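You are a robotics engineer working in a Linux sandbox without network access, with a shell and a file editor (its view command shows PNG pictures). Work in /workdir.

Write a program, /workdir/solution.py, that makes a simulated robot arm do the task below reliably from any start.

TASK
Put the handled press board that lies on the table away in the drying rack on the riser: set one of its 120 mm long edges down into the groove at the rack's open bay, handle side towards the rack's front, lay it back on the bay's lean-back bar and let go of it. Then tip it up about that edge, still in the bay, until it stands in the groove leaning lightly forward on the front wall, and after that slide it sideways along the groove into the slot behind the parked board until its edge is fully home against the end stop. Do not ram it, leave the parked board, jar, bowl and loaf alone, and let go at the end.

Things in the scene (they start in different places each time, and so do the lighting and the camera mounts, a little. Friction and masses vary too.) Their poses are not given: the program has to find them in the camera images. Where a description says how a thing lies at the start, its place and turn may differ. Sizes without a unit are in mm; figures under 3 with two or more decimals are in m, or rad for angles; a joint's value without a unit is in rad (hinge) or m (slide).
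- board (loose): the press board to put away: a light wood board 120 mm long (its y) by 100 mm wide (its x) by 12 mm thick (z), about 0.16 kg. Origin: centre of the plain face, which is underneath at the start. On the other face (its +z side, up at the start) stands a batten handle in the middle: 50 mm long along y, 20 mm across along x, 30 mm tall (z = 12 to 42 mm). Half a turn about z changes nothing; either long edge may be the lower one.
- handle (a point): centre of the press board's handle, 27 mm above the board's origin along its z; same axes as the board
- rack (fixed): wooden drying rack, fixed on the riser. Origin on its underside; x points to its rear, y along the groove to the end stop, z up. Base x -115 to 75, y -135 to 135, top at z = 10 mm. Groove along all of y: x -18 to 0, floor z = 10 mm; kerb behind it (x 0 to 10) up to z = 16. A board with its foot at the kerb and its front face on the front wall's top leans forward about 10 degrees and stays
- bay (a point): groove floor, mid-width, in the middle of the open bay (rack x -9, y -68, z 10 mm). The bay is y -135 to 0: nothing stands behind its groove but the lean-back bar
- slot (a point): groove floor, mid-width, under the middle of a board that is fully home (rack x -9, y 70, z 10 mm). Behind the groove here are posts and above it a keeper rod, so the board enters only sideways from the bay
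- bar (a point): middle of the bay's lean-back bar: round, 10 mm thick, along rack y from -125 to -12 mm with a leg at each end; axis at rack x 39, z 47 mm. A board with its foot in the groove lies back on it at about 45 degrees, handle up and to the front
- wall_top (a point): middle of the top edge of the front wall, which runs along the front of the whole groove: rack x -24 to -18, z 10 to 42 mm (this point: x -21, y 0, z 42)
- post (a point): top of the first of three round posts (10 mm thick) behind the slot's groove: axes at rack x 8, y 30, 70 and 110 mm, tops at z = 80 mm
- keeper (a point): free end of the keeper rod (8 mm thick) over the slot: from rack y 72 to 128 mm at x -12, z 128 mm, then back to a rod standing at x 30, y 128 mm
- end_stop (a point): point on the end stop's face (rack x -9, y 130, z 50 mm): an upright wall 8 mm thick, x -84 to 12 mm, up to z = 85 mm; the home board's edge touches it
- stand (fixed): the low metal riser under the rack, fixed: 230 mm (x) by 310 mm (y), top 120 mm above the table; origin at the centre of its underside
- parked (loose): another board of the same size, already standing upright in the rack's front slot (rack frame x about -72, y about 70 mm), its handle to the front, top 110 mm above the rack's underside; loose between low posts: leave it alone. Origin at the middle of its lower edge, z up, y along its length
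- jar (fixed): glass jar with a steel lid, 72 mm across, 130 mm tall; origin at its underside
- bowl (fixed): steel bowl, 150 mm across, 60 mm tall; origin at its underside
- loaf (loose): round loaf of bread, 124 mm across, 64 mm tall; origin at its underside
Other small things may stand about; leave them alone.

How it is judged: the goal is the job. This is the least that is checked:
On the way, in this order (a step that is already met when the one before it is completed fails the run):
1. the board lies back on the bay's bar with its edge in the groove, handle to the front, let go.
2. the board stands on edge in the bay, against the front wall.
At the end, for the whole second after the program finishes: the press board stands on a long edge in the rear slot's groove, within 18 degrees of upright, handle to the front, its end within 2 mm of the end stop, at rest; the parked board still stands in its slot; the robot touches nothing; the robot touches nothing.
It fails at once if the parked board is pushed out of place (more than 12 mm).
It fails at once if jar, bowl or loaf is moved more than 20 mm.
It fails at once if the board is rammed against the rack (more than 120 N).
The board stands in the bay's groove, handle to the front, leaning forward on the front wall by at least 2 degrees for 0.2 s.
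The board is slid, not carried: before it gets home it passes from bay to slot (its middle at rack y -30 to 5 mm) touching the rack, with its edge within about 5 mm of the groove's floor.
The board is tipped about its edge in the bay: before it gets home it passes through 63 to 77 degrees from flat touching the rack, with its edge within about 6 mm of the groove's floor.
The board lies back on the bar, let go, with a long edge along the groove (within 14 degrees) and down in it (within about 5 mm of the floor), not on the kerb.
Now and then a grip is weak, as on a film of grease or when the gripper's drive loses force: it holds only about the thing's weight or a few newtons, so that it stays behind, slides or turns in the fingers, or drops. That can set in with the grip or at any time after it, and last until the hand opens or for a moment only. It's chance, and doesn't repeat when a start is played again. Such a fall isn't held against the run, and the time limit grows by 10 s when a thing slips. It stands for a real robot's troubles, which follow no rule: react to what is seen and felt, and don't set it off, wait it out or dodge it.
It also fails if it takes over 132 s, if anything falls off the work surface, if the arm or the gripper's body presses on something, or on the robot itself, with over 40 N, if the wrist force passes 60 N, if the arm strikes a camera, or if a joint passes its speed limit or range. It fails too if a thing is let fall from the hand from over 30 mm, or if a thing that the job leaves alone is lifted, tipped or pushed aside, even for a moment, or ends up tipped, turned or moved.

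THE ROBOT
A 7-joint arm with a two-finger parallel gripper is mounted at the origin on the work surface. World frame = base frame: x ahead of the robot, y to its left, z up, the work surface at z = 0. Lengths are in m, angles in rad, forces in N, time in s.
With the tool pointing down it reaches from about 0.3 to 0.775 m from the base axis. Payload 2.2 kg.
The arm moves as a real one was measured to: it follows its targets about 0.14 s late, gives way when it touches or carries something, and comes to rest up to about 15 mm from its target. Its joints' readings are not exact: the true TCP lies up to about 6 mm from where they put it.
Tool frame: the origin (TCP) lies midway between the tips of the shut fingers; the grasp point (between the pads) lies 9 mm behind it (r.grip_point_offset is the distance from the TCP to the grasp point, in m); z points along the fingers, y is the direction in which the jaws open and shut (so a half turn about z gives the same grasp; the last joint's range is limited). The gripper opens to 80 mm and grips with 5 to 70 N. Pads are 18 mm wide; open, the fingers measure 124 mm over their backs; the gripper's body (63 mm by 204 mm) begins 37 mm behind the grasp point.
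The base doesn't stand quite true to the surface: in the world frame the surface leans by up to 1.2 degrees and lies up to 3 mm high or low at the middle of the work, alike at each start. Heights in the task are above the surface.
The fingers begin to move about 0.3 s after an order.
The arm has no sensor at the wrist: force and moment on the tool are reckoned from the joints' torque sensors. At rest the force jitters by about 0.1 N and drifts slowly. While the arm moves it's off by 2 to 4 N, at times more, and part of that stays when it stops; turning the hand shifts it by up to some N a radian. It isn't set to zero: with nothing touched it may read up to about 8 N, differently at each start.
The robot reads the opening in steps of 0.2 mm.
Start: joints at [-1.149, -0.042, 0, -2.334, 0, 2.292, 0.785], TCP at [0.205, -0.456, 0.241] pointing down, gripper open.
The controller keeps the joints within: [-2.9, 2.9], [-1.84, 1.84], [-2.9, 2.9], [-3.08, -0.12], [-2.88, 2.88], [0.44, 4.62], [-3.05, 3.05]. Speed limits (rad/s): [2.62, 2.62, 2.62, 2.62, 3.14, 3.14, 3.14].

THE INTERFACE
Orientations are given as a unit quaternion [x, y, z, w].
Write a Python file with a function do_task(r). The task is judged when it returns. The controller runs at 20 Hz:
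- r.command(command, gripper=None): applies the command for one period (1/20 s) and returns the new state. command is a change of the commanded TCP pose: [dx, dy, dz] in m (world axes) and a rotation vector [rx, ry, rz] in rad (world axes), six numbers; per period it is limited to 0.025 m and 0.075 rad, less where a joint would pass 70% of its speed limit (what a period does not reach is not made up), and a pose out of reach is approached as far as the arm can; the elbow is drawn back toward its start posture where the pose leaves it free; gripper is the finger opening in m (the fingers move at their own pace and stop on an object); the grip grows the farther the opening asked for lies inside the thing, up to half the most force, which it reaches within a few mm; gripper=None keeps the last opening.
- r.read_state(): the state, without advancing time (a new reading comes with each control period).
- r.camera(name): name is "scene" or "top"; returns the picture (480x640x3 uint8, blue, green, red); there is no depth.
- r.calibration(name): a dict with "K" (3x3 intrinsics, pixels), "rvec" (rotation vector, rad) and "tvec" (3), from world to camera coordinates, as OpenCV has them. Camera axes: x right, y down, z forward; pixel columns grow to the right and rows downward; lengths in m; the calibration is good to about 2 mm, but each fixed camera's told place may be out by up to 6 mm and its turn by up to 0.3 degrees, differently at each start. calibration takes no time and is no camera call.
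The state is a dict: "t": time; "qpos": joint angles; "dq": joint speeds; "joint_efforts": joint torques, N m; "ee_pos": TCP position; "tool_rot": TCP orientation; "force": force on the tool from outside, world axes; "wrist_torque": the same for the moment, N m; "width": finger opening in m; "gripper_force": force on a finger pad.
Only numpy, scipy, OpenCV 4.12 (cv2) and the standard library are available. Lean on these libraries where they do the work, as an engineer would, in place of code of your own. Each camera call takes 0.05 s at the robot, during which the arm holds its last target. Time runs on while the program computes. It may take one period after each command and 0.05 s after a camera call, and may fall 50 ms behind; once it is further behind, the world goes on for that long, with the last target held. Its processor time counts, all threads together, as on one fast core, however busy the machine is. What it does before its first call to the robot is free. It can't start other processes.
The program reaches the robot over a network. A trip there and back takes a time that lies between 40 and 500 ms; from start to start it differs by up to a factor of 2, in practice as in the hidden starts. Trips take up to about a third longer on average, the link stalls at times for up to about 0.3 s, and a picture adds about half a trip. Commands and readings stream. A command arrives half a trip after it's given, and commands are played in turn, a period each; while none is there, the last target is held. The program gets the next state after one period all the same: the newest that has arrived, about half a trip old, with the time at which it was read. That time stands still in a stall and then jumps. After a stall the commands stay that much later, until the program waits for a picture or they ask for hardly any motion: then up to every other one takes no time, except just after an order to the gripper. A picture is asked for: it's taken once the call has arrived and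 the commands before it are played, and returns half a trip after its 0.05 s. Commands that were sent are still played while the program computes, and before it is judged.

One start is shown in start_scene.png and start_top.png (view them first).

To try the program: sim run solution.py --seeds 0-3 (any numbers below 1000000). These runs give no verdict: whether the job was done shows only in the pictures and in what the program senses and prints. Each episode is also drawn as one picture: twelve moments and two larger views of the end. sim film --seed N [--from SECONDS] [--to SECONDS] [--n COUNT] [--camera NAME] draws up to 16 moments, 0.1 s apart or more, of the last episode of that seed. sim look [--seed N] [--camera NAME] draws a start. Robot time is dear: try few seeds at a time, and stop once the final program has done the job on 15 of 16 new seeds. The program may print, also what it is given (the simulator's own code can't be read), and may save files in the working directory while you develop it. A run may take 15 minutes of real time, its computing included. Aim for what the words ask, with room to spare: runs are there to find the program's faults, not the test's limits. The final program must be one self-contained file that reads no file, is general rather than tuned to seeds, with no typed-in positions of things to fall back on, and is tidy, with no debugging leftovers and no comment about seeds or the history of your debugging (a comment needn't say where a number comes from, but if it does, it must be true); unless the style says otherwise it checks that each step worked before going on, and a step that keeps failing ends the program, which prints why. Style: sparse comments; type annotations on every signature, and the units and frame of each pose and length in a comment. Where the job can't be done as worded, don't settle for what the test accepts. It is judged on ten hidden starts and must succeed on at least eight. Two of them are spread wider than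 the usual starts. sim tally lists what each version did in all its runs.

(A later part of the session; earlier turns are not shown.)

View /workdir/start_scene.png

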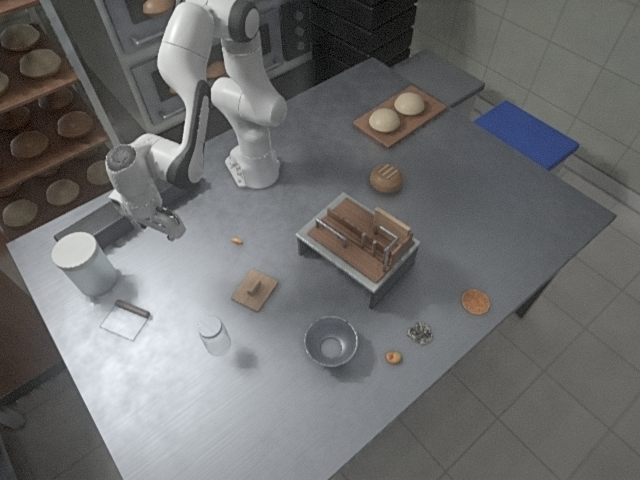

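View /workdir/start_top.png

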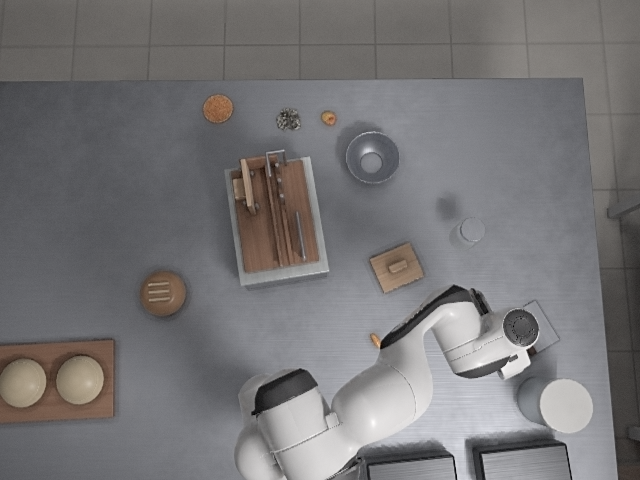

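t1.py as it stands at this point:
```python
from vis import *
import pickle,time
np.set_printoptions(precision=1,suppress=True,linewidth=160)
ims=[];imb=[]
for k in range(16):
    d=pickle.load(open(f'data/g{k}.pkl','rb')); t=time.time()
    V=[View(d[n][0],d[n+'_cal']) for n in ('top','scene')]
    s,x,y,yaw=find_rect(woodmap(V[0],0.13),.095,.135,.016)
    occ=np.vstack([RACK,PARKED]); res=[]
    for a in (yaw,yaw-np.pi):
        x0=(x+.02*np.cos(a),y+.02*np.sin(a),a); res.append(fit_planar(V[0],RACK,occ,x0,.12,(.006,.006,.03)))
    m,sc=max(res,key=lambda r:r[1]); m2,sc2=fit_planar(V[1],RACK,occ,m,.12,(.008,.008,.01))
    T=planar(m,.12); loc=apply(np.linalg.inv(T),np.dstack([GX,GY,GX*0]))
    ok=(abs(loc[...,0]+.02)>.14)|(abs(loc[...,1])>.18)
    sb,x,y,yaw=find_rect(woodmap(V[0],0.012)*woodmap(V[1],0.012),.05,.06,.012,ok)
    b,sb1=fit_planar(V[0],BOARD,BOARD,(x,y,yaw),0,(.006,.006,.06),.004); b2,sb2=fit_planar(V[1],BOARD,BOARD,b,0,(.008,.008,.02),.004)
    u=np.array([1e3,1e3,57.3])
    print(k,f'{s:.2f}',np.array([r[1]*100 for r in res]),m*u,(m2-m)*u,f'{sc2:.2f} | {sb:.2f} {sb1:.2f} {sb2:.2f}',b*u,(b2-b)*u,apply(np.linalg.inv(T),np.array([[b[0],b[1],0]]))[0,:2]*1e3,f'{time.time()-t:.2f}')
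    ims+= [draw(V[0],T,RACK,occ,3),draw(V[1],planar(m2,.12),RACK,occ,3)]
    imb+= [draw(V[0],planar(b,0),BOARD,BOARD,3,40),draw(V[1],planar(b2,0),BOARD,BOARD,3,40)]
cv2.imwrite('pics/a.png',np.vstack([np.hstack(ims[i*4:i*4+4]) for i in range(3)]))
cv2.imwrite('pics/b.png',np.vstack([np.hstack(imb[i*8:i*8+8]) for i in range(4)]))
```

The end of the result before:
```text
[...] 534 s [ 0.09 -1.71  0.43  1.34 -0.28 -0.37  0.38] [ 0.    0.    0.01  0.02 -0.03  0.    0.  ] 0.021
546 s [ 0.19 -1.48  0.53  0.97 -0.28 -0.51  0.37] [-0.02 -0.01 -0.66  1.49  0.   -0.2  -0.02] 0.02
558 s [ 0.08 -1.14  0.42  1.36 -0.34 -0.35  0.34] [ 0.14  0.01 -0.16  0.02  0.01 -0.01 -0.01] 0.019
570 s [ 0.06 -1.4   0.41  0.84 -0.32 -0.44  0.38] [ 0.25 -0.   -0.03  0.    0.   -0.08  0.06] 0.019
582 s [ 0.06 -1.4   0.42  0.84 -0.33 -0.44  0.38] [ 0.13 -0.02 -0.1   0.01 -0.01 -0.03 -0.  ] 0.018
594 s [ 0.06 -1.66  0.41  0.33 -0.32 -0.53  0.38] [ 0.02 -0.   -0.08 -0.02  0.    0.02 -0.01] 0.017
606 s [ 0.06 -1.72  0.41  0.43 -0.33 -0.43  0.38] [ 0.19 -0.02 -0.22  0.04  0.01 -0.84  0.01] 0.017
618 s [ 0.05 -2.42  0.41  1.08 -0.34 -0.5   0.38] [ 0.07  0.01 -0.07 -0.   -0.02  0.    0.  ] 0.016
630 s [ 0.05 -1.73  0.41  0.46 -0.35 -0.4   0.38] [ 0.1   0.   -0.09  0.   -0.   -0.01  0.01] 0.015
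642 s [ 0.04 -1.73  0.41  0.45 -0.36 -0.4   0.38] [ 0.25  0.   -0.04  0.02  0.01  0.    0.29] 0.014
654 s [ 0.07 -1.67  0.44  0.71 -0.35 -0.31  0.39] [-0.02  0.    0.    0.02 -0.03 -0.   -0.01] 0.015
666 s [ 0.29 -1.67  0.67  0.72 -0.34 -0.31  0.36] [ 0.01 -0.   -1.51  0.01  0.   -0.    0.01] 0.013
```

```bash
cd /workdir; cat > part1.py <<'E'
"""Put the press board away in the drying rack.

Units are m, rad, N and s unless a comment says otherwise. A pose is a 4x4 matrix; it is in the
world frame unless a comment says otherwise. The board's +x side is the edge that ends up on top.
"""
from __future__ import annotations

import itertools
from collections import deque
from dataclasses import dataclass
from typing import Any, Callable, Sequence

import cv2
import numpy as np
from scipy.ndimage import uniform_filter1d
from scipy.optimize import differential_evolution
from scipy.spatial.transform import Rotation

Array = np.ndarray
Vector = Sequence[float] | Array


class Failure(Exception):
    """The job cannot go on."""


class Setback(Exception):
    """A step did not work and may be tried again."""


# ---------------------------------------------------------------- geometry


def boxes(*spans: Vector) -> Array:
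    """Spans (x0, x1, y0, y1, z0, z1) in mm to an array of (low, high) corners in m."""
    return np.array(spans, float).reshape(-1, 3, 2).transpose(0, 2, 1) / 1000


# Board frame, mm: plate and handle.
BOARD = boxes((-50, 50, -60, 60, 0, 12), (-10, 10, -25, 25, 12, 42))
# Rack frame, mm: base, front wall, kerb, end stop, top face of the riser.
RACK = boxes((-115, 75, -135, 135, 0, 10), (-24, -18, -135, 135, 10, 42), (0, 10, -135, 135, 10, 16),
             (-84, 12, 130, 138, 10, 85), (-135, 95, -155, 155, 0, 0))
# Rack frame, mm: the parked board and its handle.
PARKED = boxes((-78, -66, 10, 130, 10, 110), (-108, -78, 45, 95, 50, 70))
# Rack frame, mm: riser, bar, row of posts, keeper.
FITTINGS = boxes((-135, 95, -155, 155, -120, 0), (34, 44, -130, -7, 10, 52), (3, 13, 25, 115, 10, 80),
                 (-16, 34, 68, 132, 10, 132))
# Tool frame, mm: body, wrist, last links, the two open fingers.
HAND = boxes((-32, 32, -102, 102, -112, -46), (-45, 45, -45, 45, -190, -112), (-55, 55, -55, 55, -290, -190),
             (-10, 10, 40, 62, -46, 0), (-10, 10, -62, -40, -46, 0))

RISER_TOP = 0.120  # m above the table
FLOOR_Z, WALL_TOP_Z = 0.010, 0.042  # m, rack frame
WALL_FRONT_X, WALL_BACK_X = -0.024, -0.018  # m, rack frame
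BAY_Y, HOME_Y = -0.068, 0.070  # m, rack frame: middle of the board
BOARD_WIDTH, BOARD_LENGTH, BOARD_THICKNESS = 0.100, 0.120, 0.012  # m
HANDLE_LENGTH, HANDLE_WIDTH = 0.050, 0.020  # m
FINGER_HALF_WIDTH, JAWS_OPEN = 0.009, 0.080  # m
LYING_PITCH, LEANING_PITCH = np.radians(43), np.radians(100)  # rad from flat


def pose(position: Vector = (0, 0, 0), rotvec: Vector = (0, 0, 0)) -> Array:
    """Pose from a position (m) and a rotation vector (rad), in the frame they are given in."""
    result = np.eye(4)
    result[:3, :3] = Rotation.from_rotvec(rotvec).as_matrix()
    result[:3, 3] = position
    return result


def poses(rows: Array) -> Array:
    """One pose per row of (x, y, z in m; roll, pitch, yaw in rad); pitch raises the +x side."""
    result = np.tile(np.eye(4), (len(rows), 1, 1))
    result[:, :3, :3] = Rotation.from_euler("yxz", rows[:, [4, 3, 5]] * (-1, 1, 1)).as_matrix()
    result[:, :3, 3] = rows[:, :3]
    return result


def transform(frame: Array, points: Array) -> Array:
    """Points (m) given in `frame`, one pose or a stack, expressed in its parent frame."""
    return points @ np.swapaxes(frame[..., :3, :3], -1, -2) + frame[..., None, :3, 3]


def on_foot(x: float, y: float, z: float, pitch: float) -> Array:
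    """Board pose, rack frame, with the middle of its plain face's lower edge at x, y, z (m)."""
    return pose((x, y, z), (0, -pitch, 0)) @ pose((BOARD_WIDTH / 2, 0, 0))


def tool_pose(position: Vector, yaw: float, lean: Vector = (0, 0, 0)) -> Array:
    """Tool at `position` (m) pointing down, turned by `yaw`, then by the rotation vector `lean` (rad)."""
    return pose(position, lean) @ pose(rotvec=(0, 0, yaw)) @ pose(rotvec=(np.pi, 0, 0))


def edge_samples(model: Array, step: float) -> tuple[Array, Array]:
    """Points about `step` (m) apart on the edges of boxes, and their directions; the boxes' frame."""
    rows = []
    for (low, high), axis in itertools.product(model, range(3)):
        count = round((high[axis] - low[axis]) / step)
        ticks = [{low[k], high[k]} for k in range(3)]
        ticks[axis] = np.linspace(low[axis], high[axis], 2 * count + 1)[1::2]
        rows += [(*point, *np.eye(3)[axis]) for point in itertools.product(*ticks)]
    samples = np.array(rows)
    return samples[:, :3], samples[:, 3:]


def hidden(points: Array, eye: Array, frame: Array, model: Array) -> Array:
    """Which world points (m) the boxes of `model`, at pose `frame`, hide from the world point `eye`."""
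    inverse = np.linalg.inv(frame)
    start = transform(inverse, points)
    ray = transform(inverse, eye[None]) - start + 1e-9
    skin = 2e-4  # m: a point on a box's surface is not inside it
    a, b = (model[:, None, 0] + skin - start) / ray, (model[:, None, 1] - skin - start) / ray
    return (np.maximum(np.minimum(a, b).max(-1), 0) < np.maximum(a, b).min(-1)).any(0)


# ---------------------------------------------------------------- vision

CELL = 0.004  # m
# World x, y (m) of the cells of the map of the work area.
GRID = np.stack(np.meshgrid(np.arange(0.15, 0.9, CELL), np.arange(-0.6, 0.6, CELL), indexing="ij"), -1)


class View:
    """One picture and its camera. With a `background`, only edges that are new since then count."""

    def __init__(self, image: Array, intrinsics: Array, camera: Array, background: View | None = None) -> None:
        self.intrinsics, self.camera = intrinsics, camera  # pixels; the camera's pose
        blue, green, red = cv2.split(np.log(cv2.GaussianBlur(image.astype(np.float32), (0, 0), 0.6) + 12))
        self.features = cv2.merge([(red + green + blue) / 3, 1.5 * (red - blue), 2 * (red - green)])
        warmth = red - blue
        self.wood = np.clip((warmth - np.median(warmth[::4, ::4]) - 0.08) / 0.15, 0, 1)
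        self.near_wood = cv2.dilate(self.wood, np.ones((3, 3)))
        self.gradient = self.slopes(self.features)
        self.change = None if background is None else self.slopes(self.features - background.features)

    @staticmethod
    def slopes(image: Array) -> tuple[Array, Array]:
        return tuple(cv2.Sobel(image, cv2.CV_32F, *order, scale=1 / 8) for order in ((1, 0), (0, 1)))

    @staticmethod
    def sample(image: Array, pixels: Array) -> Array:
        return cv2.remap(image, pixels.astype(np.float32), None, cv2.INTER_CUBIC)

    def project(self, points: Array) -> Array:
        """World points (m) to pixels."""
        rays = (points - self.camera[:3, 3]) @ (self.camera[:3, :3] @ self.intrinsics.T)
        return rays[..., :2] / rays[..., 2:]

    def flatten(self, image: Array, height: float) -> Array:
        """`image` on the cells of GRID at world z = `height` (m)."""
        return self.sample(image, self.project(np.dstack([GRID, np.full(GRID.shape[:2], height)])))

    def edge_evidence(self, points: Array, directions: Array) -> Array:
        """From 0 to 1: how clearly an edge runs through each world point (m) in its direction."""
        pixels = self.project(points)
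        along = (self.project(points + 1e-3 * directions) - pixels).astype(np.float32)
        along /= np.linalg.norm(along, axis=-1, keepdims=True) + 1e-9
        tx, ty = along[..., :1], along[..., 1:]
        gx, gy = (self.sample(g, pixels) for g in self.gradient)
        across = np.linalg.norm(gx * ty - gy * tx, axis=-1)
        clutter = np.linalg.norm(gx * tx + gy * ty, axis=-1)
        if self.change is None:
            return across / (across + clutter + 0.06)
        gx, gy = (self.sample(g, pixels) for g in self.change)
        across = np.minimum(across, np.linalg.norm(gx * ty - gy * tx, axis=-1))
        return across / (across + clutter + 0.06) * self.sample(self.near_wood, pixels)


def fit(views: Sequence[View], model: Array, place: Callable[[Array], Array], guess: Vector, spread: Vector,
        screens: Sequence[tuple[Array, Array]] = (), step: float = 0.007, rounds: int = 22) -> tuple[Array, float]:
    """Parameters within guess +- spread at which the edges of `model` match best, and the match.

    `place` maps rows of parameters to poses, `screens` are (pose, boxes) that may hide the model,
    and `step` (m) is the spacing of the samples on its edges.
    """
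    guess, spread = np.array(guess, float), np.array(spread, float)
    points, directions = edge_samples(model, step)
    start = place(guess[None])[0]
    visible = [~np.any([hidden(transform(start, points), view.camera[:3, 3], *screen)
                        for screen in [(start, model), *screens]], axis=0) for view in views]
    total = max(sum(mask.sum() for mask in visible), 1)

    def cost(unit: Array) -> Array:
        frames = place(guess + unit.T * spread)
        turns = np.swapaxes(frames[:, :3, :3], 1, 2)
        return -sum((view.edge_evidence(transform(frames, points[mask]), directions[mask] @ turns).sum(1)
                     for view, mask in zip(views, visible) if mask.any()), np.zeros(len(frames))) / total

    best = differential_evolution(cost, [(-1, 1)] * len(guess), x0=np.zeros(len(guess)), maxiter=rounds, popsize=12,
                                  mutation=(0.3, 0.8), recombination=0.9, tol=0, polish=False, seed=0,
                                  vectorized=True, updating="deferred")
    return guess + best.x * spread, -float(best.fun)


def level_poses(rows: Array) -> Array:
    """One level pose per row of (x, y, z in m; yaw in rad)."""
    return poses(np.insert(rows, [3, 3], 0, axis=1))


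def find_rectangles(wood: Array, half_x: float, half_y: float, count: int) -> list[Array]:
    """World x, y (m) and yaw of the `count` patches on the map most like a rectangle of these half sizes (m)."""
    rim = 0.014  # m
    reach = int(np.hypot(half_x + rim, half_y + rim) / CELL) + 1
    x, y = np.mgrid[-reach:reach + 1, -reach:reach + 1] * CELL
    yaws, matches = np.radians(np.arange(0, 180, 5)), []
    for yaw in yaws:
        depth = np.minimum(half_x - abs(x * np.cos(yaw) + y * np.sin(yaw)),
                           half_y - abs(y * np.cos(yaw) - x * np.sin(yaw)))
        inner = np.clip(depth / CELL + 0.5, 0, 1)
        ring = np.clip((depth + rim) / CELL + 0.5, 0, 1) - inner
        matches.append(cv2.filter2D(wood, -1, inner / inner.sum() - ring / ring.sum()))
    match, turn = np.max(matches, 0), yaws[np.argmax(matches, 0)]
    found = []
    for _ in range(count):
        cell = np.unravel_index(match.argmax(), match.shape)
        found.append(np.append(GRID[cell], turn[cell]))
        match[np.linalg.norm(GRID - GRID[cell], axis=-1) < 2 * half_x] = -1
    return found


def find_rack(top: View, scene: View) -> tuple[Array, list[Array]]:
    """The rack's pose, and per camera the world shift (m) that makes it see the rack there."""
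    def refine(view: View, guess: Vector, spread: Vector) -> tuple[Array, float]:
        parked = (level_poses(np.array([guess]))[0], PARKED)
        return fit([view], RACK, level_poses, guess, spread, [parked], step=0.012, rounds=16)

    low, high = RACK[0]
    (x, y, yaw), = find_rectangles(top.flatten(top.wood, RISER_TOP + FLOOR_Z), *(high - low)[:2] / 2, 1)
    middle = (low[0] + high[0]) / 2  # m, rack frame
    above, match = max((refine(top, (x - middle * np.cos(a), y - middle * np.sin(a), RISER_TOP, a),
                               (0.012, 0.012, 0, 0.07)) for a in (yaw, yaw - np.pi)), key=lambda result: result[1])
    aside, side_match = refine(scene, above, (0.024, 0.024, 0, 0.025))
    if min(match, side_match) < 0.3:
        raise Failure("the rack is not to be seen")
    mean = (above + aside) / 2
    return level_poses(mean[None])[0], [(mean - seen)[:3] for seen in (above, aside)]


def find_round(views: Sequence[View], radius: float, height: float) -> Array:
    """World x, y (m) of the level circle of this radius and world height (m) that both cameras see best."""
    reach = int(radius / CELL) + 3
    x, y = np.mgrid[-reach:reach + 1, -reach:reach + 1] * CELL
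    ring = np.exp(-((np.hypot(x, y) - radius) / CELL) ** 2)
    angle = 2 * np.arctan2(y, x)
    match = np.ones(GRID.shape[:2])
    for view in views:
        gy, gx = View.slopes(view.flatten(view.features[..., 0].copy(), height))
        power = gx ** 2 + gy ** 2 + 0.012 ** 2
        radial = (cv2.filter2D((gx ** 2 - gy ** 2) / power, -1, ring * np.cos(angle))
                  + cv2.filter2D(2 * gx * gy / power, -1, ring * np.sin(angle)))
        match *= cv2.dilate(np.maximum(radial, 0), np.ones((2, 2)))
    return GRID[np.unravel_index(match.argmax(), match.shape)]


def find_on_table(views: Sequence[View], rack: Array) -> tuple[Array, float]:
    """Pose of the board lying handle up on the table, and how well it matches."""
    table = rack[2, 3] - RISER_TOP  # m, world z
    wood = np.prod([view.flatten(view.wood, table + BOARD_THICKNESS) for view in views], axis=0)
    local = transform(np.linalg.inv(rack), np.dstack([GRID, np.zeros(GRID.shape[:2])]))[..., :2]
    wood[np.all((local > RACK[0, 0, :2]) & (local < RACK[0, 1, :2]), axis=-1)] = 0
    screens = [(rack, FITTINGS[:1])]
    spread = (0.009, 0.009, 0.007, 0.1)
    fits = [fit(views, BOARD, level_poses, (x, y, table, yaw), spread, screens, step=0.012, rounds=6)
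            for x, y, yaw in find_rectangles(wood, BOARD_WIDTH / 2, BOARD_LENGTH / 2, 4)]
    best, match = fit(views, BOARD, level_poses, max(fits, key=lambda result: result[1])[0], spread, screens)
    return level_poses(best[None])[0], match
E
cat > t2.py <<'E'
from part1 import *
import pickle,time
cv2.setNumThreads(1)
np.set_printoptions(precision=1,suppress=True,linewidth=160)
ims=[];out=[]
for k in range(16):
    d=pickle.load(open(f'data/g{k}.pkl','rb')); t=time.time()
    V=[View(d[n][0],d[n+'_cal']['K'],np.linalg.inv(pose(d[n+'_cal']['tvec'],d[n+'_cal']['rvec']))) for n in ('top','scene')]
    rack,sh=find_rack(*V); t1=time.time()
    ya=[fit([v],RACK,level_poses,(*(rack[:3,3]-s),np.arctan2(rack[1,0],rack[0,0])),(.003,.003,0,.03),[(rack,PARKED)],step=.012) for v,s in zip(V,sh)]
    for v,s in zip(V,sh): v.camera=pose(s)@v.camera
    t2=time.time()
    b,m=find_on_table(V,rack); t3=time.time()
    jar=find_round(V,.036,.13); bowl=find_round(V,.075,.06); loaf=find_round(V,.06,.03)
    print(k,rack[:2,3]*1e3,sh[0]*1e3,np.array([y[0][3]*57.3 for y in ya]+[np.arctan2(rack[1,0],rack[0,0])*57.3]),np.array([y[1]*100 for y in ya]),b[:3,3]*1e3,f'{np.arctan2(b[1,0],b[0,0])*57.3:.1f} {m:.2f}',jar*1e3,bowl*1e3,f'{t1-t:.2f} {t3-t2:.2f} {time.time()-t3:.2f}')
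    im=d['top'][0].copy(); a=np.linspace(0,6.28,24)
    for c,r,z in((jar,.036,.13),(bowl,.075,.06),(loaf,.06,.03)):
        for u in V[0].project(np.c_[c[0]+r*np.cos(a),c[1]+r*np.sin(a),a*0+z]): cv2.circle(im,tuple(np.round(u).astype(int)),1,(0,255,0),-1)
    for u in V[0].project(transform(b,edge_samples(BOARD,.015)[0])): cv2.circle(im,tuple(np.round(u).astype(int)),0,(255,0,0),-1)
    ims.append(im[60:380,120:540]); out.append((rack,b,jar,bowl,loaf))
pickle.dump(out,open('data/scenes.pkl','wb'))
cv2.imwrite('pics/a.png',np.vstack([np.hstack(ims[i*4:i*4+4]) for i in range(4)]))
E
OMP_NUM_THREADS=1 python3 t2.py
```

View /workdir/pics/a.png

```text
0 [548.3  81.3] [-2.5  2.4  0. ] [-101.1 -101.1 -101.1] [59.5 48.8] [ 460.  -342.9   -9.6] 44.3 0.56 [ 502. -468.] [ 646. -344.] 0.32 0.24 0.05
1 [498.5 229.8] [ 4.2 -3.6  0. ] [-79.7 -79.8 -79.7] [55.6 61.1] [ 458.1 -276.1   -6.9] 32.1 0.59 [ 694. -216.] [ 706. -216.] 0.29 0.23 0.04
2 [583.2   2.1] [-5.5  1.1  0. ] [-99.5 -99.7 -99.6] [60.2 59.8] [ 550.6 -153.8    1.6] 144.7 0.61 [682. -60.] [ 658. -252.] 0.28 0.22 0.05
3 [539.5  98. ] [-0.   1.3  0. ] [-87.3 -88.1 -87.6] [58.6 55.4] [ 390.  -180.9   -1.2] 144.0 0.59 [ 482. -428.] [ 682. -332.] 0.25 0.23 0.05
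4 [546.5 186.5] [-2.7  0.1  0. ] [ -99.9 -100.1 -100. ] [60.9 52.6] [ 439.1 -142.9   -6.9] 76.7 0.53 [ 482. -432.] [ 666. -216.] 0.28 0.24 0.05
5 [572.8  72.2] [-1.5 -3.4  0. ] [-94.7 -94.7 -94.7] [55.7 55.4] [ 509.  -294.6   -0.3] 18.8 0.56 [478. 160.] [ 690. -276.] 0.32 0.26 0.05
6 [568.1 116.4] [-1.9  0.1  0. ] [-92.7 -93.  -92.9] [56.5 56.8] [ 385.8 -193.3   -3.3] 157.6 0.54 [ 466. -420.] [ 658. -216.] 0.33 0.25 0.05
7 [509.3 191.1] [-2.2  2.6  0. ] [-95.4 -95.8 -95.6] [59.5 53.1] [ 447.  -279.2    0.9] 2.8 0.58 [ 478. -404.] [ 686. -272.] 0.35 0.26 0.06
8 [547.7 133. ] [ 4.9 -1.2  0. ] [-83.4 -83.2 -83.2] [60.4 52.9] [ 357.2 -287.2   -9.1] 18.4 0.54 [ 514. -396.] [ 674. -228.] 0.32 0.26 0.05
9 [515.1 224.5] [-5.6  0.1  0. ] [-83.7 -83.8 -83.7] [56.6 58.3] [ 400.8 -155.2   -3.2] 16.1 0.59 [ 466. -404.] [ 662. -292.] 0.30 0.26 0.05
10 [528.5  79.7] [2.3 2.6 0. ] [-97.8 -98.  -97.9] [55.1 48.6] [407.4 -96.2 -12.1] 78.7 0.56 [ 486. -428.] [ 714. -264.] 0.31 0.26 0.06
11 [498.2  10.1] [-1.9 -4.5  0. ] [-100.3 -101.  -100.6] [48.  50.9] [ 460.6 -289.4   -7.6] 47.6 0.54 [ 442. -268.] [ 650. -232.] 0.25 0.23 0.05
12 [551. 108.] [ 2.6 -7.1  0. ] [-96.2 -97.6 -97.4] [53.3 47.5] [ 480.8 -171.2    6.2] 78.0 0.55 [ 354. -148.] [ 694. -208.] 0.28 0.22 0.05
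13 [615.   41.8] [-8. -6.  0.] [-95.4 -94.9 -95.1] [51.5 53.4] [ 451.6 -164.6   -5.1] 18.7 0.54 [ 494. -480.] [ 682. -308.] 0.28 0.22 0.04
14 [535.9 197.3] [-1.7 -1.   0. ] [-81.4 -80.8 -81.1] [60.6 48.7] [ 388.3 -249.5   -0.5] 102.7 0.54 [ 498. -408.] [ 630. -284.] 0.27 0.22 0.05
15 [523.7  68.8] [ 1.  -1.2  0. ] [ -99.5  -99.9 -100.4] [51.4 46.5] [ 406.6 -207.8   -1.2] 86.5 0.55 [ 470. -480.] [ 726. -312.] 0.25 0.23 0.05
```

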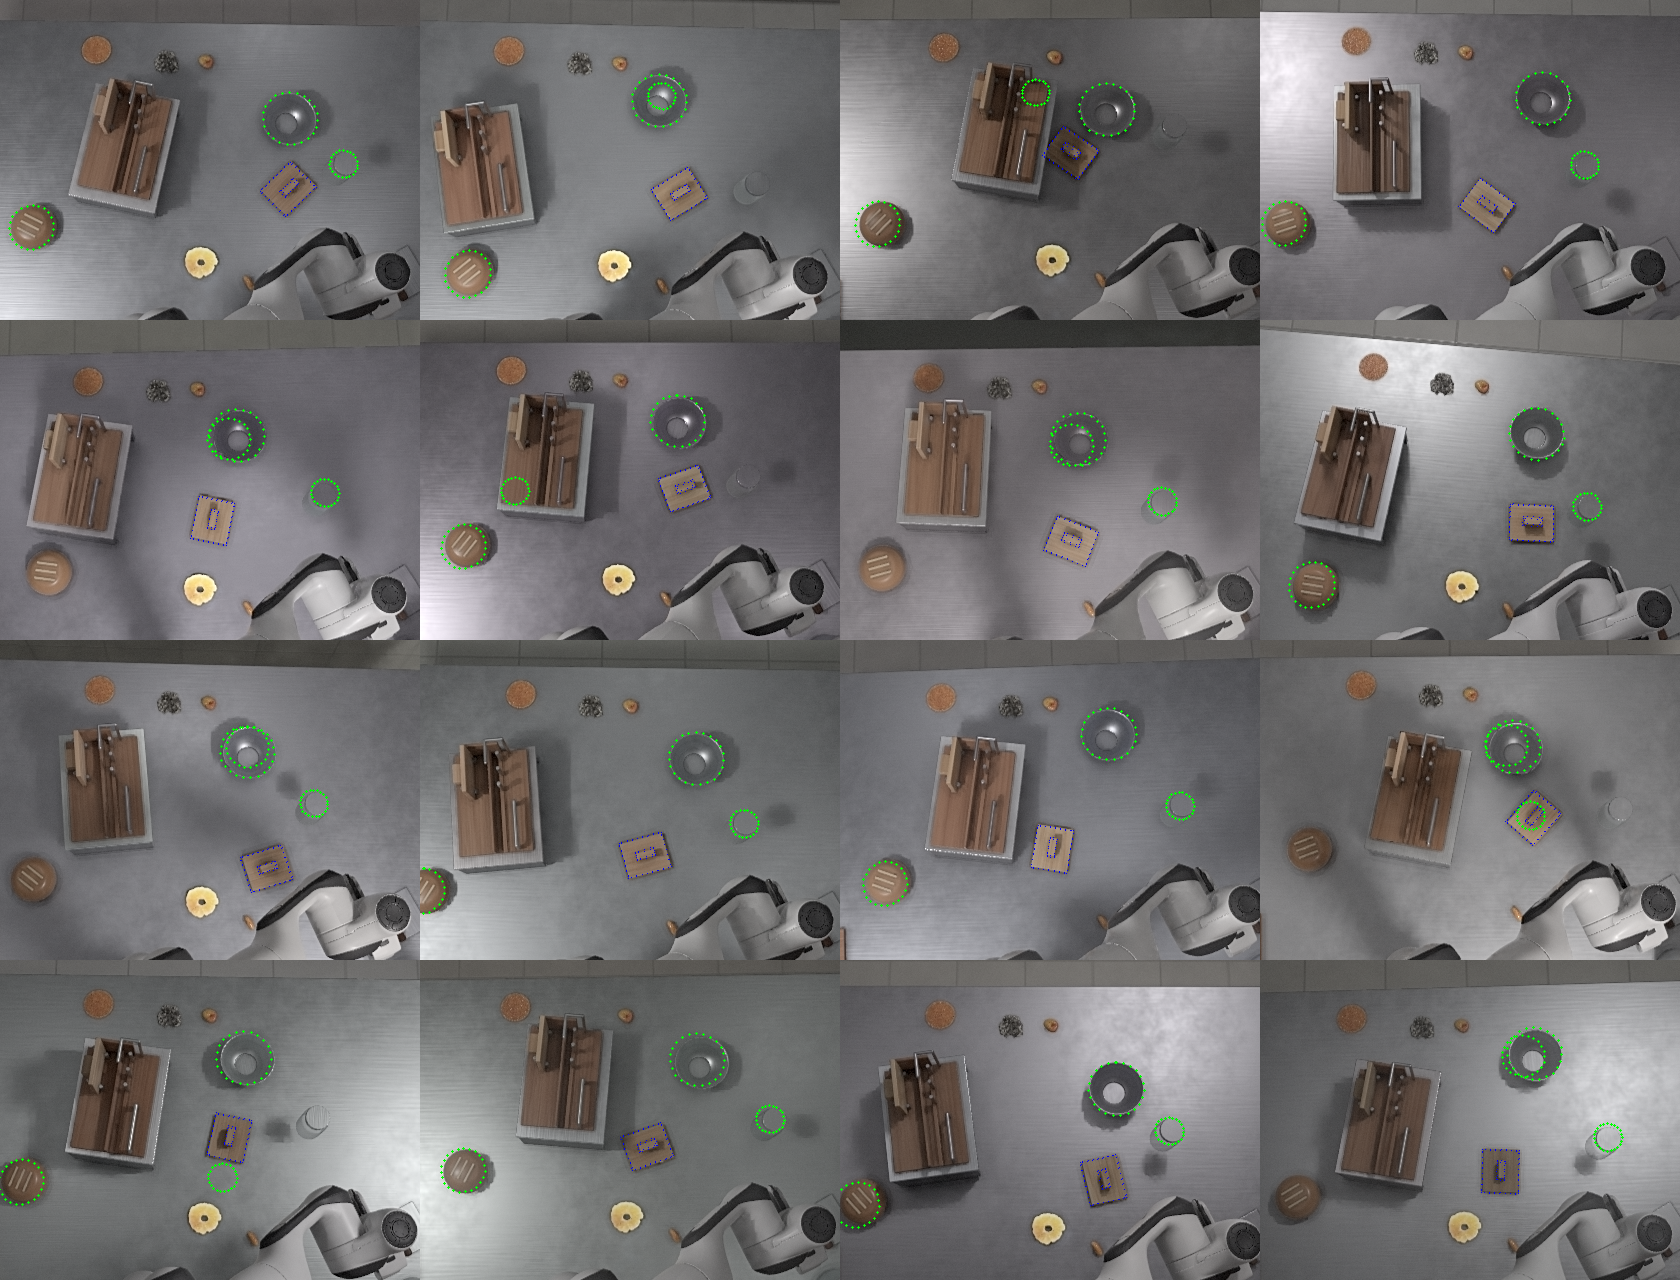

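```bash
cd /workdir; cat > t3.py <<'E'
from part1 import *
import pickle,time
cv2.setNumThreads(1)
np.set_printoptions(precision=1,suppress=True,linewidth=200)
sc=pickle.load(open('data/scenes.pkl','rb')); A=[];ims=[]
for k in range(16):
    d=pickle.load(open(f'data/g{k}.pkl','rb')); t=time.time()
    V=[View(d[n][0],d[n+'_cal']['K'],np.linalg.inv(pose(d[n+'_cal']['tvec'],d[n+'_cal']['rvec']))) for n in ('top','scene')]
    rack=sc[k][0]; g=np.r_[rack[:3,3],np.arctan2(rack[1,0],rack[0,0])]; row=[]
    for v in V:
        a=fit([v],RACK[:4],level_poses,g,(.014,.014,0,.03),[(rack,PARKED)],step=.005,rounds=50)[0]
        b=fit([v],RACK[4:],level_poses,a,(.008,.008,0,.03),[(rack,PARKED),(rack,RACK)],step=.005,rounds=50)[0]
        row+=[(a-g)[[0,1,3]]*(1e3,1e3,57.3),(b-a)[[0,1,3]]*(1e3,1e3,57.3)]
    print(k,*row); A.append(row)
    if k in (1,2,5,11,12,0):
        for v,n in zip(V,('top','scene')):
            c=v.project(np.array([.49,-.42,.1])).astype(int); ims.append(cv2.resize(d[n][0][c[1]-45:c[1]+45,c[0]-45:c[0]+45],None,fx=4,fy=4,interpolation=cv2.INTER_CUBIC))
print(np.mean(A,0),np.std(A,0))
cv2.imwrite('pics/a.png',np.vstack([np.hstack(ims[i*4:i*4+4]) for i in range(3)]))
E
OMP_NUM_THREADS=1 python3 t3.py
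```

View /workdir/pics/a.png

```text
0 [ 5.3 -2.8 -0.1] [-8.  -0.3  0.1] [-1.4  2.2  0.4] [-8.   8.   0.2]
1 [-5.8  8.5  0.2] [ 3.4 -8.   0.3] [ 1.7 -3.1  0.1] [ 3.2 -4.3  0.4]
2 [ 8.  -0.7  0.2] [-8.  -1.1  0.2] [-2.7  1.5  0.6] [ 8.  -8.  -1.7]
3 [-1.6  5.7  0.1] [ 2.5 -8.  -1.1] [-2.   7.8  0.7] [ 4.5 -8.  -0.5]
4 [1.1 1.4 0.7] [ 2.9 -3.1 -0.3] [-3.9  2.6 -0. ] [-2.4 -6.  -0.1]
5 [ 0.7  3.4 -0.1] [ 1.4 -8.  -1.4] [-5.   1.4  0.8] [ 3.  -8.   0.1]
6 [ 6.3 -0.9 -0. ] [-3.5  2.9  0.3] [2.3 1.1 0.6] [-2.7 -6.7 -0.8]
7 [ 8.7  2.8 -0.4] [-8.  -7.4 -0.2] [ 6.8  8.6 -1. ] [-8.  -3.6  0.6]
8 [-5.5  1.  -0.1] [-0.3  0.3  0. ] [ 3.3 -0.1  0.6] [ 2.8 -3.   0.3]
9 [6.3 0.5 0.1] [-8.  -3.9 -0.3] [-6.6  2.   0.6] [-8.   3.6  0.3]
10 [-6.7  3.5 -0.4] [ 5.3 -6.4  0.2] [-0.6  7.  -0.3] [ 8.  -7.7 -1.7]
11 [1.2 4.3 0.2] [-8.  -8.   0.8] [ 1.4 -5.   0. ] [-7.8 -6.5  0.1]
12 [-6.5  7.7  0.4] [ 5.4 -5.7 -0.4] [-3.1 -2.3  0.6] [ 8.  -8.  -0.7]
13 [ 8.5  5.9 -0.3] [-8.  -8.   0.4] [-4.2 -1.7  0.3] [-7.  -7.8 -0.5]
14 [ 1.4  1.4 -0.4] [ 0.5 -2.9 -0.3] [-5.   7.1 -0.2] [ 2.  -1.6  0.5]
15 [-7.2  4.5  0.1] [ 8.  -5.6 -0.4] [-7.4  4.4 -0.6] [ 8.  -1.4  0.5]
[[ 0.9  2.9  0. ]
 [-1.4 -4.6 -0.1]
 [-1.6  2.1  0.2]
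 [ 0.2 -4.3 -0.2]] [[5.7 3.1 0.3]
 [5.7 3.4 0.5]
 [3.8 3.9 0.5]
 [6.2 4.5 0.7]]
```

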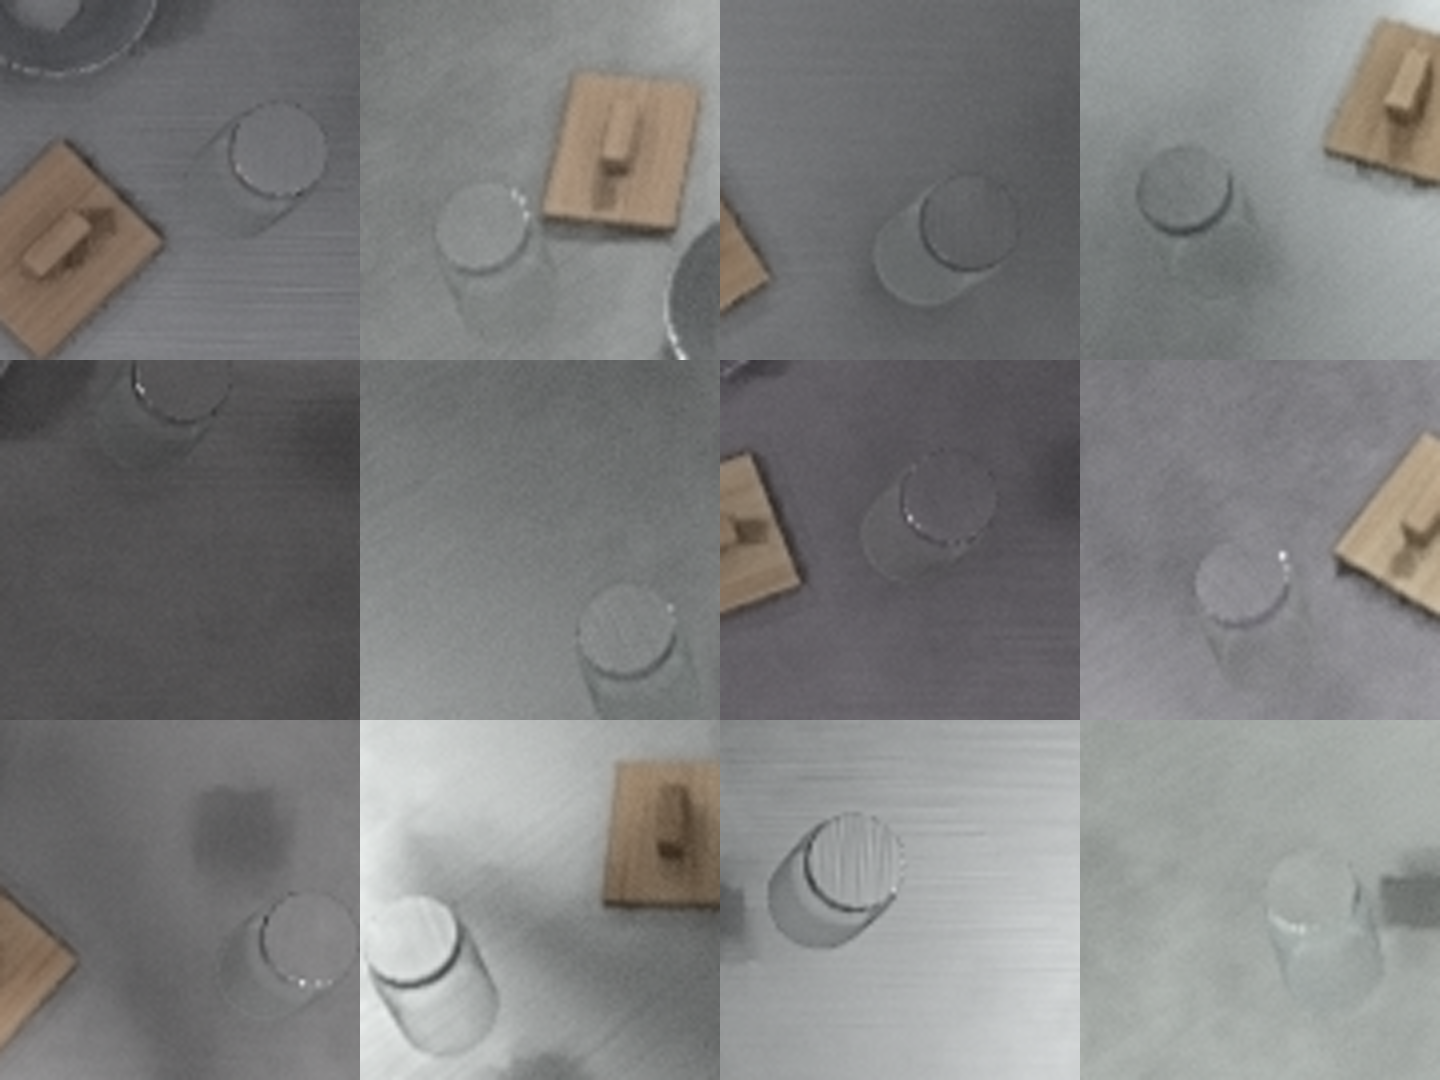

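```bash
cd /workdir; python3 - <<'E'
s=open('part1.py').read()
s=s.replace("end stop, top face of the riser.","end stop.").replace(", (-135, 95, -155, 155, 0, 0))",")")
s=s.replace("""# Rack frame, mm: riser, bar, row of posts, keeper.
FITTINGS = boxes((-135, 95, -155, 155, -120, 0), (34, 44, -130, -7, 10, 52), (3, 13, 25, 115, 10, 80),
                 (-16, 34, 68, 132, 10, 132))""","""# Rack frame, mm: bar, row of posts, keeper.
RODS = boxes((34, 44, -130, -7, 10, 52), (3, 13, 25, 115, 10, 80), (-16, 34, 68, 132, 10, 132))
# Frame at the middle of the riser's top, mm: the whole riser, and its top face.
RISER, RISER_FACE = boxes((-115, 115, -155, 155, -120, 0)), boxes((-115, 115, -155, 155, 0, 0))""")
s=s.replace("step=0.012, rounds=16","step=0.01, rounds=20")
a=s.index("def find_round"); b=s.index("def find_on_table")
s=s[:a]+'''def find_riser(views: Sequence[View], rack: Array) -> Array:
    """Pose of the middle of the riser's top."""
    middle = RACK[0].mean(0) * (1, 1, 0)  # m, rack frame

    def place(rows: Array) -> Array:
        return rack @ level_poses(rows)

    best, _ = fit(views, RISER_FACE, place, (*middle, 0), (0.018, 0.018, 0, 0.02),
                  [(rack, np.vstack([RACK, PARKED]))], step=0.015, rounds=12)
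    return place(best[None])[0]


def find_rim(views: Sequence[View], radius: float, height: float, allowed: Array) -> Array:
    """World x, y (m) of the level metal rim of this radius and world z (m), among the `allowed` cells."""
    reach = int(radius / CELL) + 3
    x, y = np.mgrid[-reach:reach + 1, -reach:reach + 1] * CELL
    ring = np.exp(-((np.hypot(x, y) - radius) / 0.004) ** 2)
    angle = 2 * np.arctan2(y, x)
    match = allowed.astype(float)
    for view in views:
        gy, gx = View.slopes(view.flatten(view.features[..., 0].copy(), height))
        weight = (1 - view.flatten(view.near_wood, height)) / (gx ** 2 + gy ** 2 + 0.008 ** 2)
        radial = (cv2.filter2D((gx ** 2 - gy ** 2) * weight, -1, ring * np.cos(angle))
                  + cv2.filter2D(2 * gx * gy * weight, -1, ring * np.sin(angle)))
        match *= cv2.dilate(np.maximum(radial, 0), np.ones((3, 3)))
    global DBG; DBG=match
    return GRID[np.unravel_index(match.argmax(), match.shape)]


def beside(frame: Array, box: Array, margin: float) -> Array:
    """The cells of GRID farther than `margin` (m) from the footprint of `box` at pose `frame`."""
    local = (GRID - frame[:2, 3]) @ frame[:2, :2]
    return np.any((local < box[0, :2] - margin) | (local > box[1, :2] + margin), axis=-1)


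'''+s[b:]
s=s.replace("CELL = 0.004","CELL = 0.003")
s=s.replace("def find_on_table(views: Sequence[View], rack: Array)","def find_on_table(views: Sequence[View], riser: Array)").replace("table = rack[2, 3]","table = riser[2, 3]")
a=s.index("    local = transform(np.linalg.inv(rack), np.dstack"); b=s.index("    spread = (0.009")
s=s[:a]+"    wood *= beside(riser, RISER[0], 0)\n    screens = [(riser, RISER)]\n"+s[b:]
open('part1.py','w').write(s)
s=open('t2.py').read()
s=s.replace("b,m=find_on_table(V,rack)","riser=find_riser(V,rack); b,m=find_on_table(V,riser)")
s=s.replace("jar=find_round(V,.036,.13); bowl=find_round(V,.075,.06); loaf=find_round(V,.06,.03)","""ok=beside(riser,RISER[0],.03); bowl=find_rim(V,.075,.06,ok); import part1; mg=lambda c:part1.DBG[np.linalg.norm(GRID-c,axis=-1)>.03].max()/part1.DBG.max(); m1=mg(bowl); jar=find_rim(V,.035,.128,ok&(np.linalg.norm(GRID-bowl,axis=-1)>.1)); m2=mg(jar); loaf=jar""")
s=s.replace("np.array([y[1]*100 for y in ya])","(np.linalg.inv(rack)@riser)[:2,3]*1e3,f'[{m1:.2f} {m2:.2f}]'").replace("(rack,b,jar,bowl,loaf)","(rack,b,jar,bowl,riser)")
open('t2.py','w').write(s)
E
OMP_NUM_THREADS=1 python3 t2.py
```

```text
0 [550.  81.] [-3.2  2.5  0. ] [-101.1 -100.9 -101. ] [-19.2 -10.2] [0.35 0.45] [ 459.7 -342.8  -11.2] 44.2 0.56 [ 504. -471.] [ 645. -345.] 0.36 0.30 0.07
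1 [496.1 232.6] [ 3.5 -5.8  0. ] [-79.7 -79.8 -79.7] [-11.4   2.1] [0.45 0.32] [ 458.  -276.    -8.3] 32.8 0.58 [ 465. -462.] [ 702. -216.] 0.34 0.30 0.07
2 [585.    2.2] [-6.7  0.8  0. ] [-99.6 -98.7 -99.5] [-17.4  -3.5] [0.30 0.49] [ 550.  -153.9   -0.4] 143.6 0.60 [ 594. -420.] [ 663. -249.] 0.37 0.31 0.07
3 [538.2 104.7] [-0.2  1.4  0. ] [-87.8 -87.7 -87.4] [-8.9  2.5] [0.30 0.44] [ 389.9 -180.8   -1.6] 144.0 0.59 [ 480. -432.] [ 681. -333.] 0.32 0.30 0.06
4 [544.2 188.6] [-2.1  0.7  0. ] [ -99.3 -100.1  -99.7] [-16.9   4.2] [0.38 0.22] [ 439.9 -142.1   -4. ] 76.3 0.52 [ 477. -429.] [ 666. -219.] 0.32 0.30 0.06
5 [570.8  74.6] [-2.9 -1.1  0. ] [-94.7 -93.9 -94.3] [-9.9  2.7] [0.43 0.83] [ 508.7 -293.3   -6.7] 18.9 0.58 [ 516. -444.] [ 684. -282.] 0.33 0.30 0.07
6 [572.5 116.5] [-2.2  1.   0. ] [-92.9 -92.3 -92.5] [-21.7  -4.5] [0.54 0.34] [ 385.7 -193.2   -4.2] 157.8 0.53 [ 465. -423.] [ 654. -222.] 0.36 0.30 0.06
7 [516.1 197. ] [-1.4  3.   0. ] [-96.1 -96.6 -96.3] [-11.7  -8.2] [0.28 0.32] [ 447.4 -278.6    3.2] 2.9 0.58 [ 477. -408.] [ 687. -276.] 0.37 0.33 0.07
8 [547.1 133.5] [ 5.4 -0.4  0. ] [-83.5 -82.8 -83. ] [-19.8   1.1] [0.40 0.53] [ 358.3 -288.8   -6.1] 18.8 0.55 [ 513. -402.] [ 669. -231.] 0.39 0.33 0.08
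9 [515.1 225.8] [-6.4  0.8  0. ] [-83.5 -83.1 -83.3] [-17.   -9.4] [0.33 0.45] [ 400.3 -154.7   -6.4] 16.3 0.59 [ 462. -405.] [ 657. -297.] 0.38 0.35 0.08
10 [525.1  84.6] [2.6 1.  0. ] [-97.7 -97.9 -97.7] [-15.3   6.8] [0.43 0.34] [407.8 -97.2  -7.9] 78.6 0.56 [ 492. -432.] [ 711. -267.] 0.43 0.34 0.08
11 [499.8   9.6] [ 2.4 -5.3  0. ] [-100.3 -100.6 -100.4] [-13.5  -9.7] [0.38 0.28] [ 460.4 -289.8   -0.6] 47.8 0.55 [ 462. -498.] [ 642. -240.] 0.44 0.35 0.07
12 [545.7 111.3] [ 1.8 -4.4  0. ] [-97.  -96.7 -97.2] [-14.2   7.8] [0.46 0.72] [ 477.2 -168.8   -5.8] 77.2 0.56 [ 516. -390.] [ 693. -213.] 0.42 0.35 0.08
13 [617.  44.] [-6.6 -3.7  0. ] [-95.3 -95.  -95.1] [-9.5 -9.6] [0.38 0.42] [ 450.8 -164.9   -6.7] 18.6 0.58 [ 498. -486.] [ 678. -318.] 0.40 0.33 0.07
14 [534.4 201.6] [-3.4  2.9  0. ] [-81.6 -81.4 -81.5] [-17.7   1.4] [0.34 0.25] [ 387.6 -251.    -8. ] 103.1 0.55 [ 495. -411.] [ 627. -282.] 0.38 0.33 0.07
15 [515.9  73.4] [-0.4  0.   0. ] [-100.3 -101.2 -100.8] [-16.6  10.1] [0.40 0.37] [ 405.6 -207.    -6.6] 86.7 0.55 [ 465. -483.] [ 720. -315.] 0.36 0.31 0.07
```

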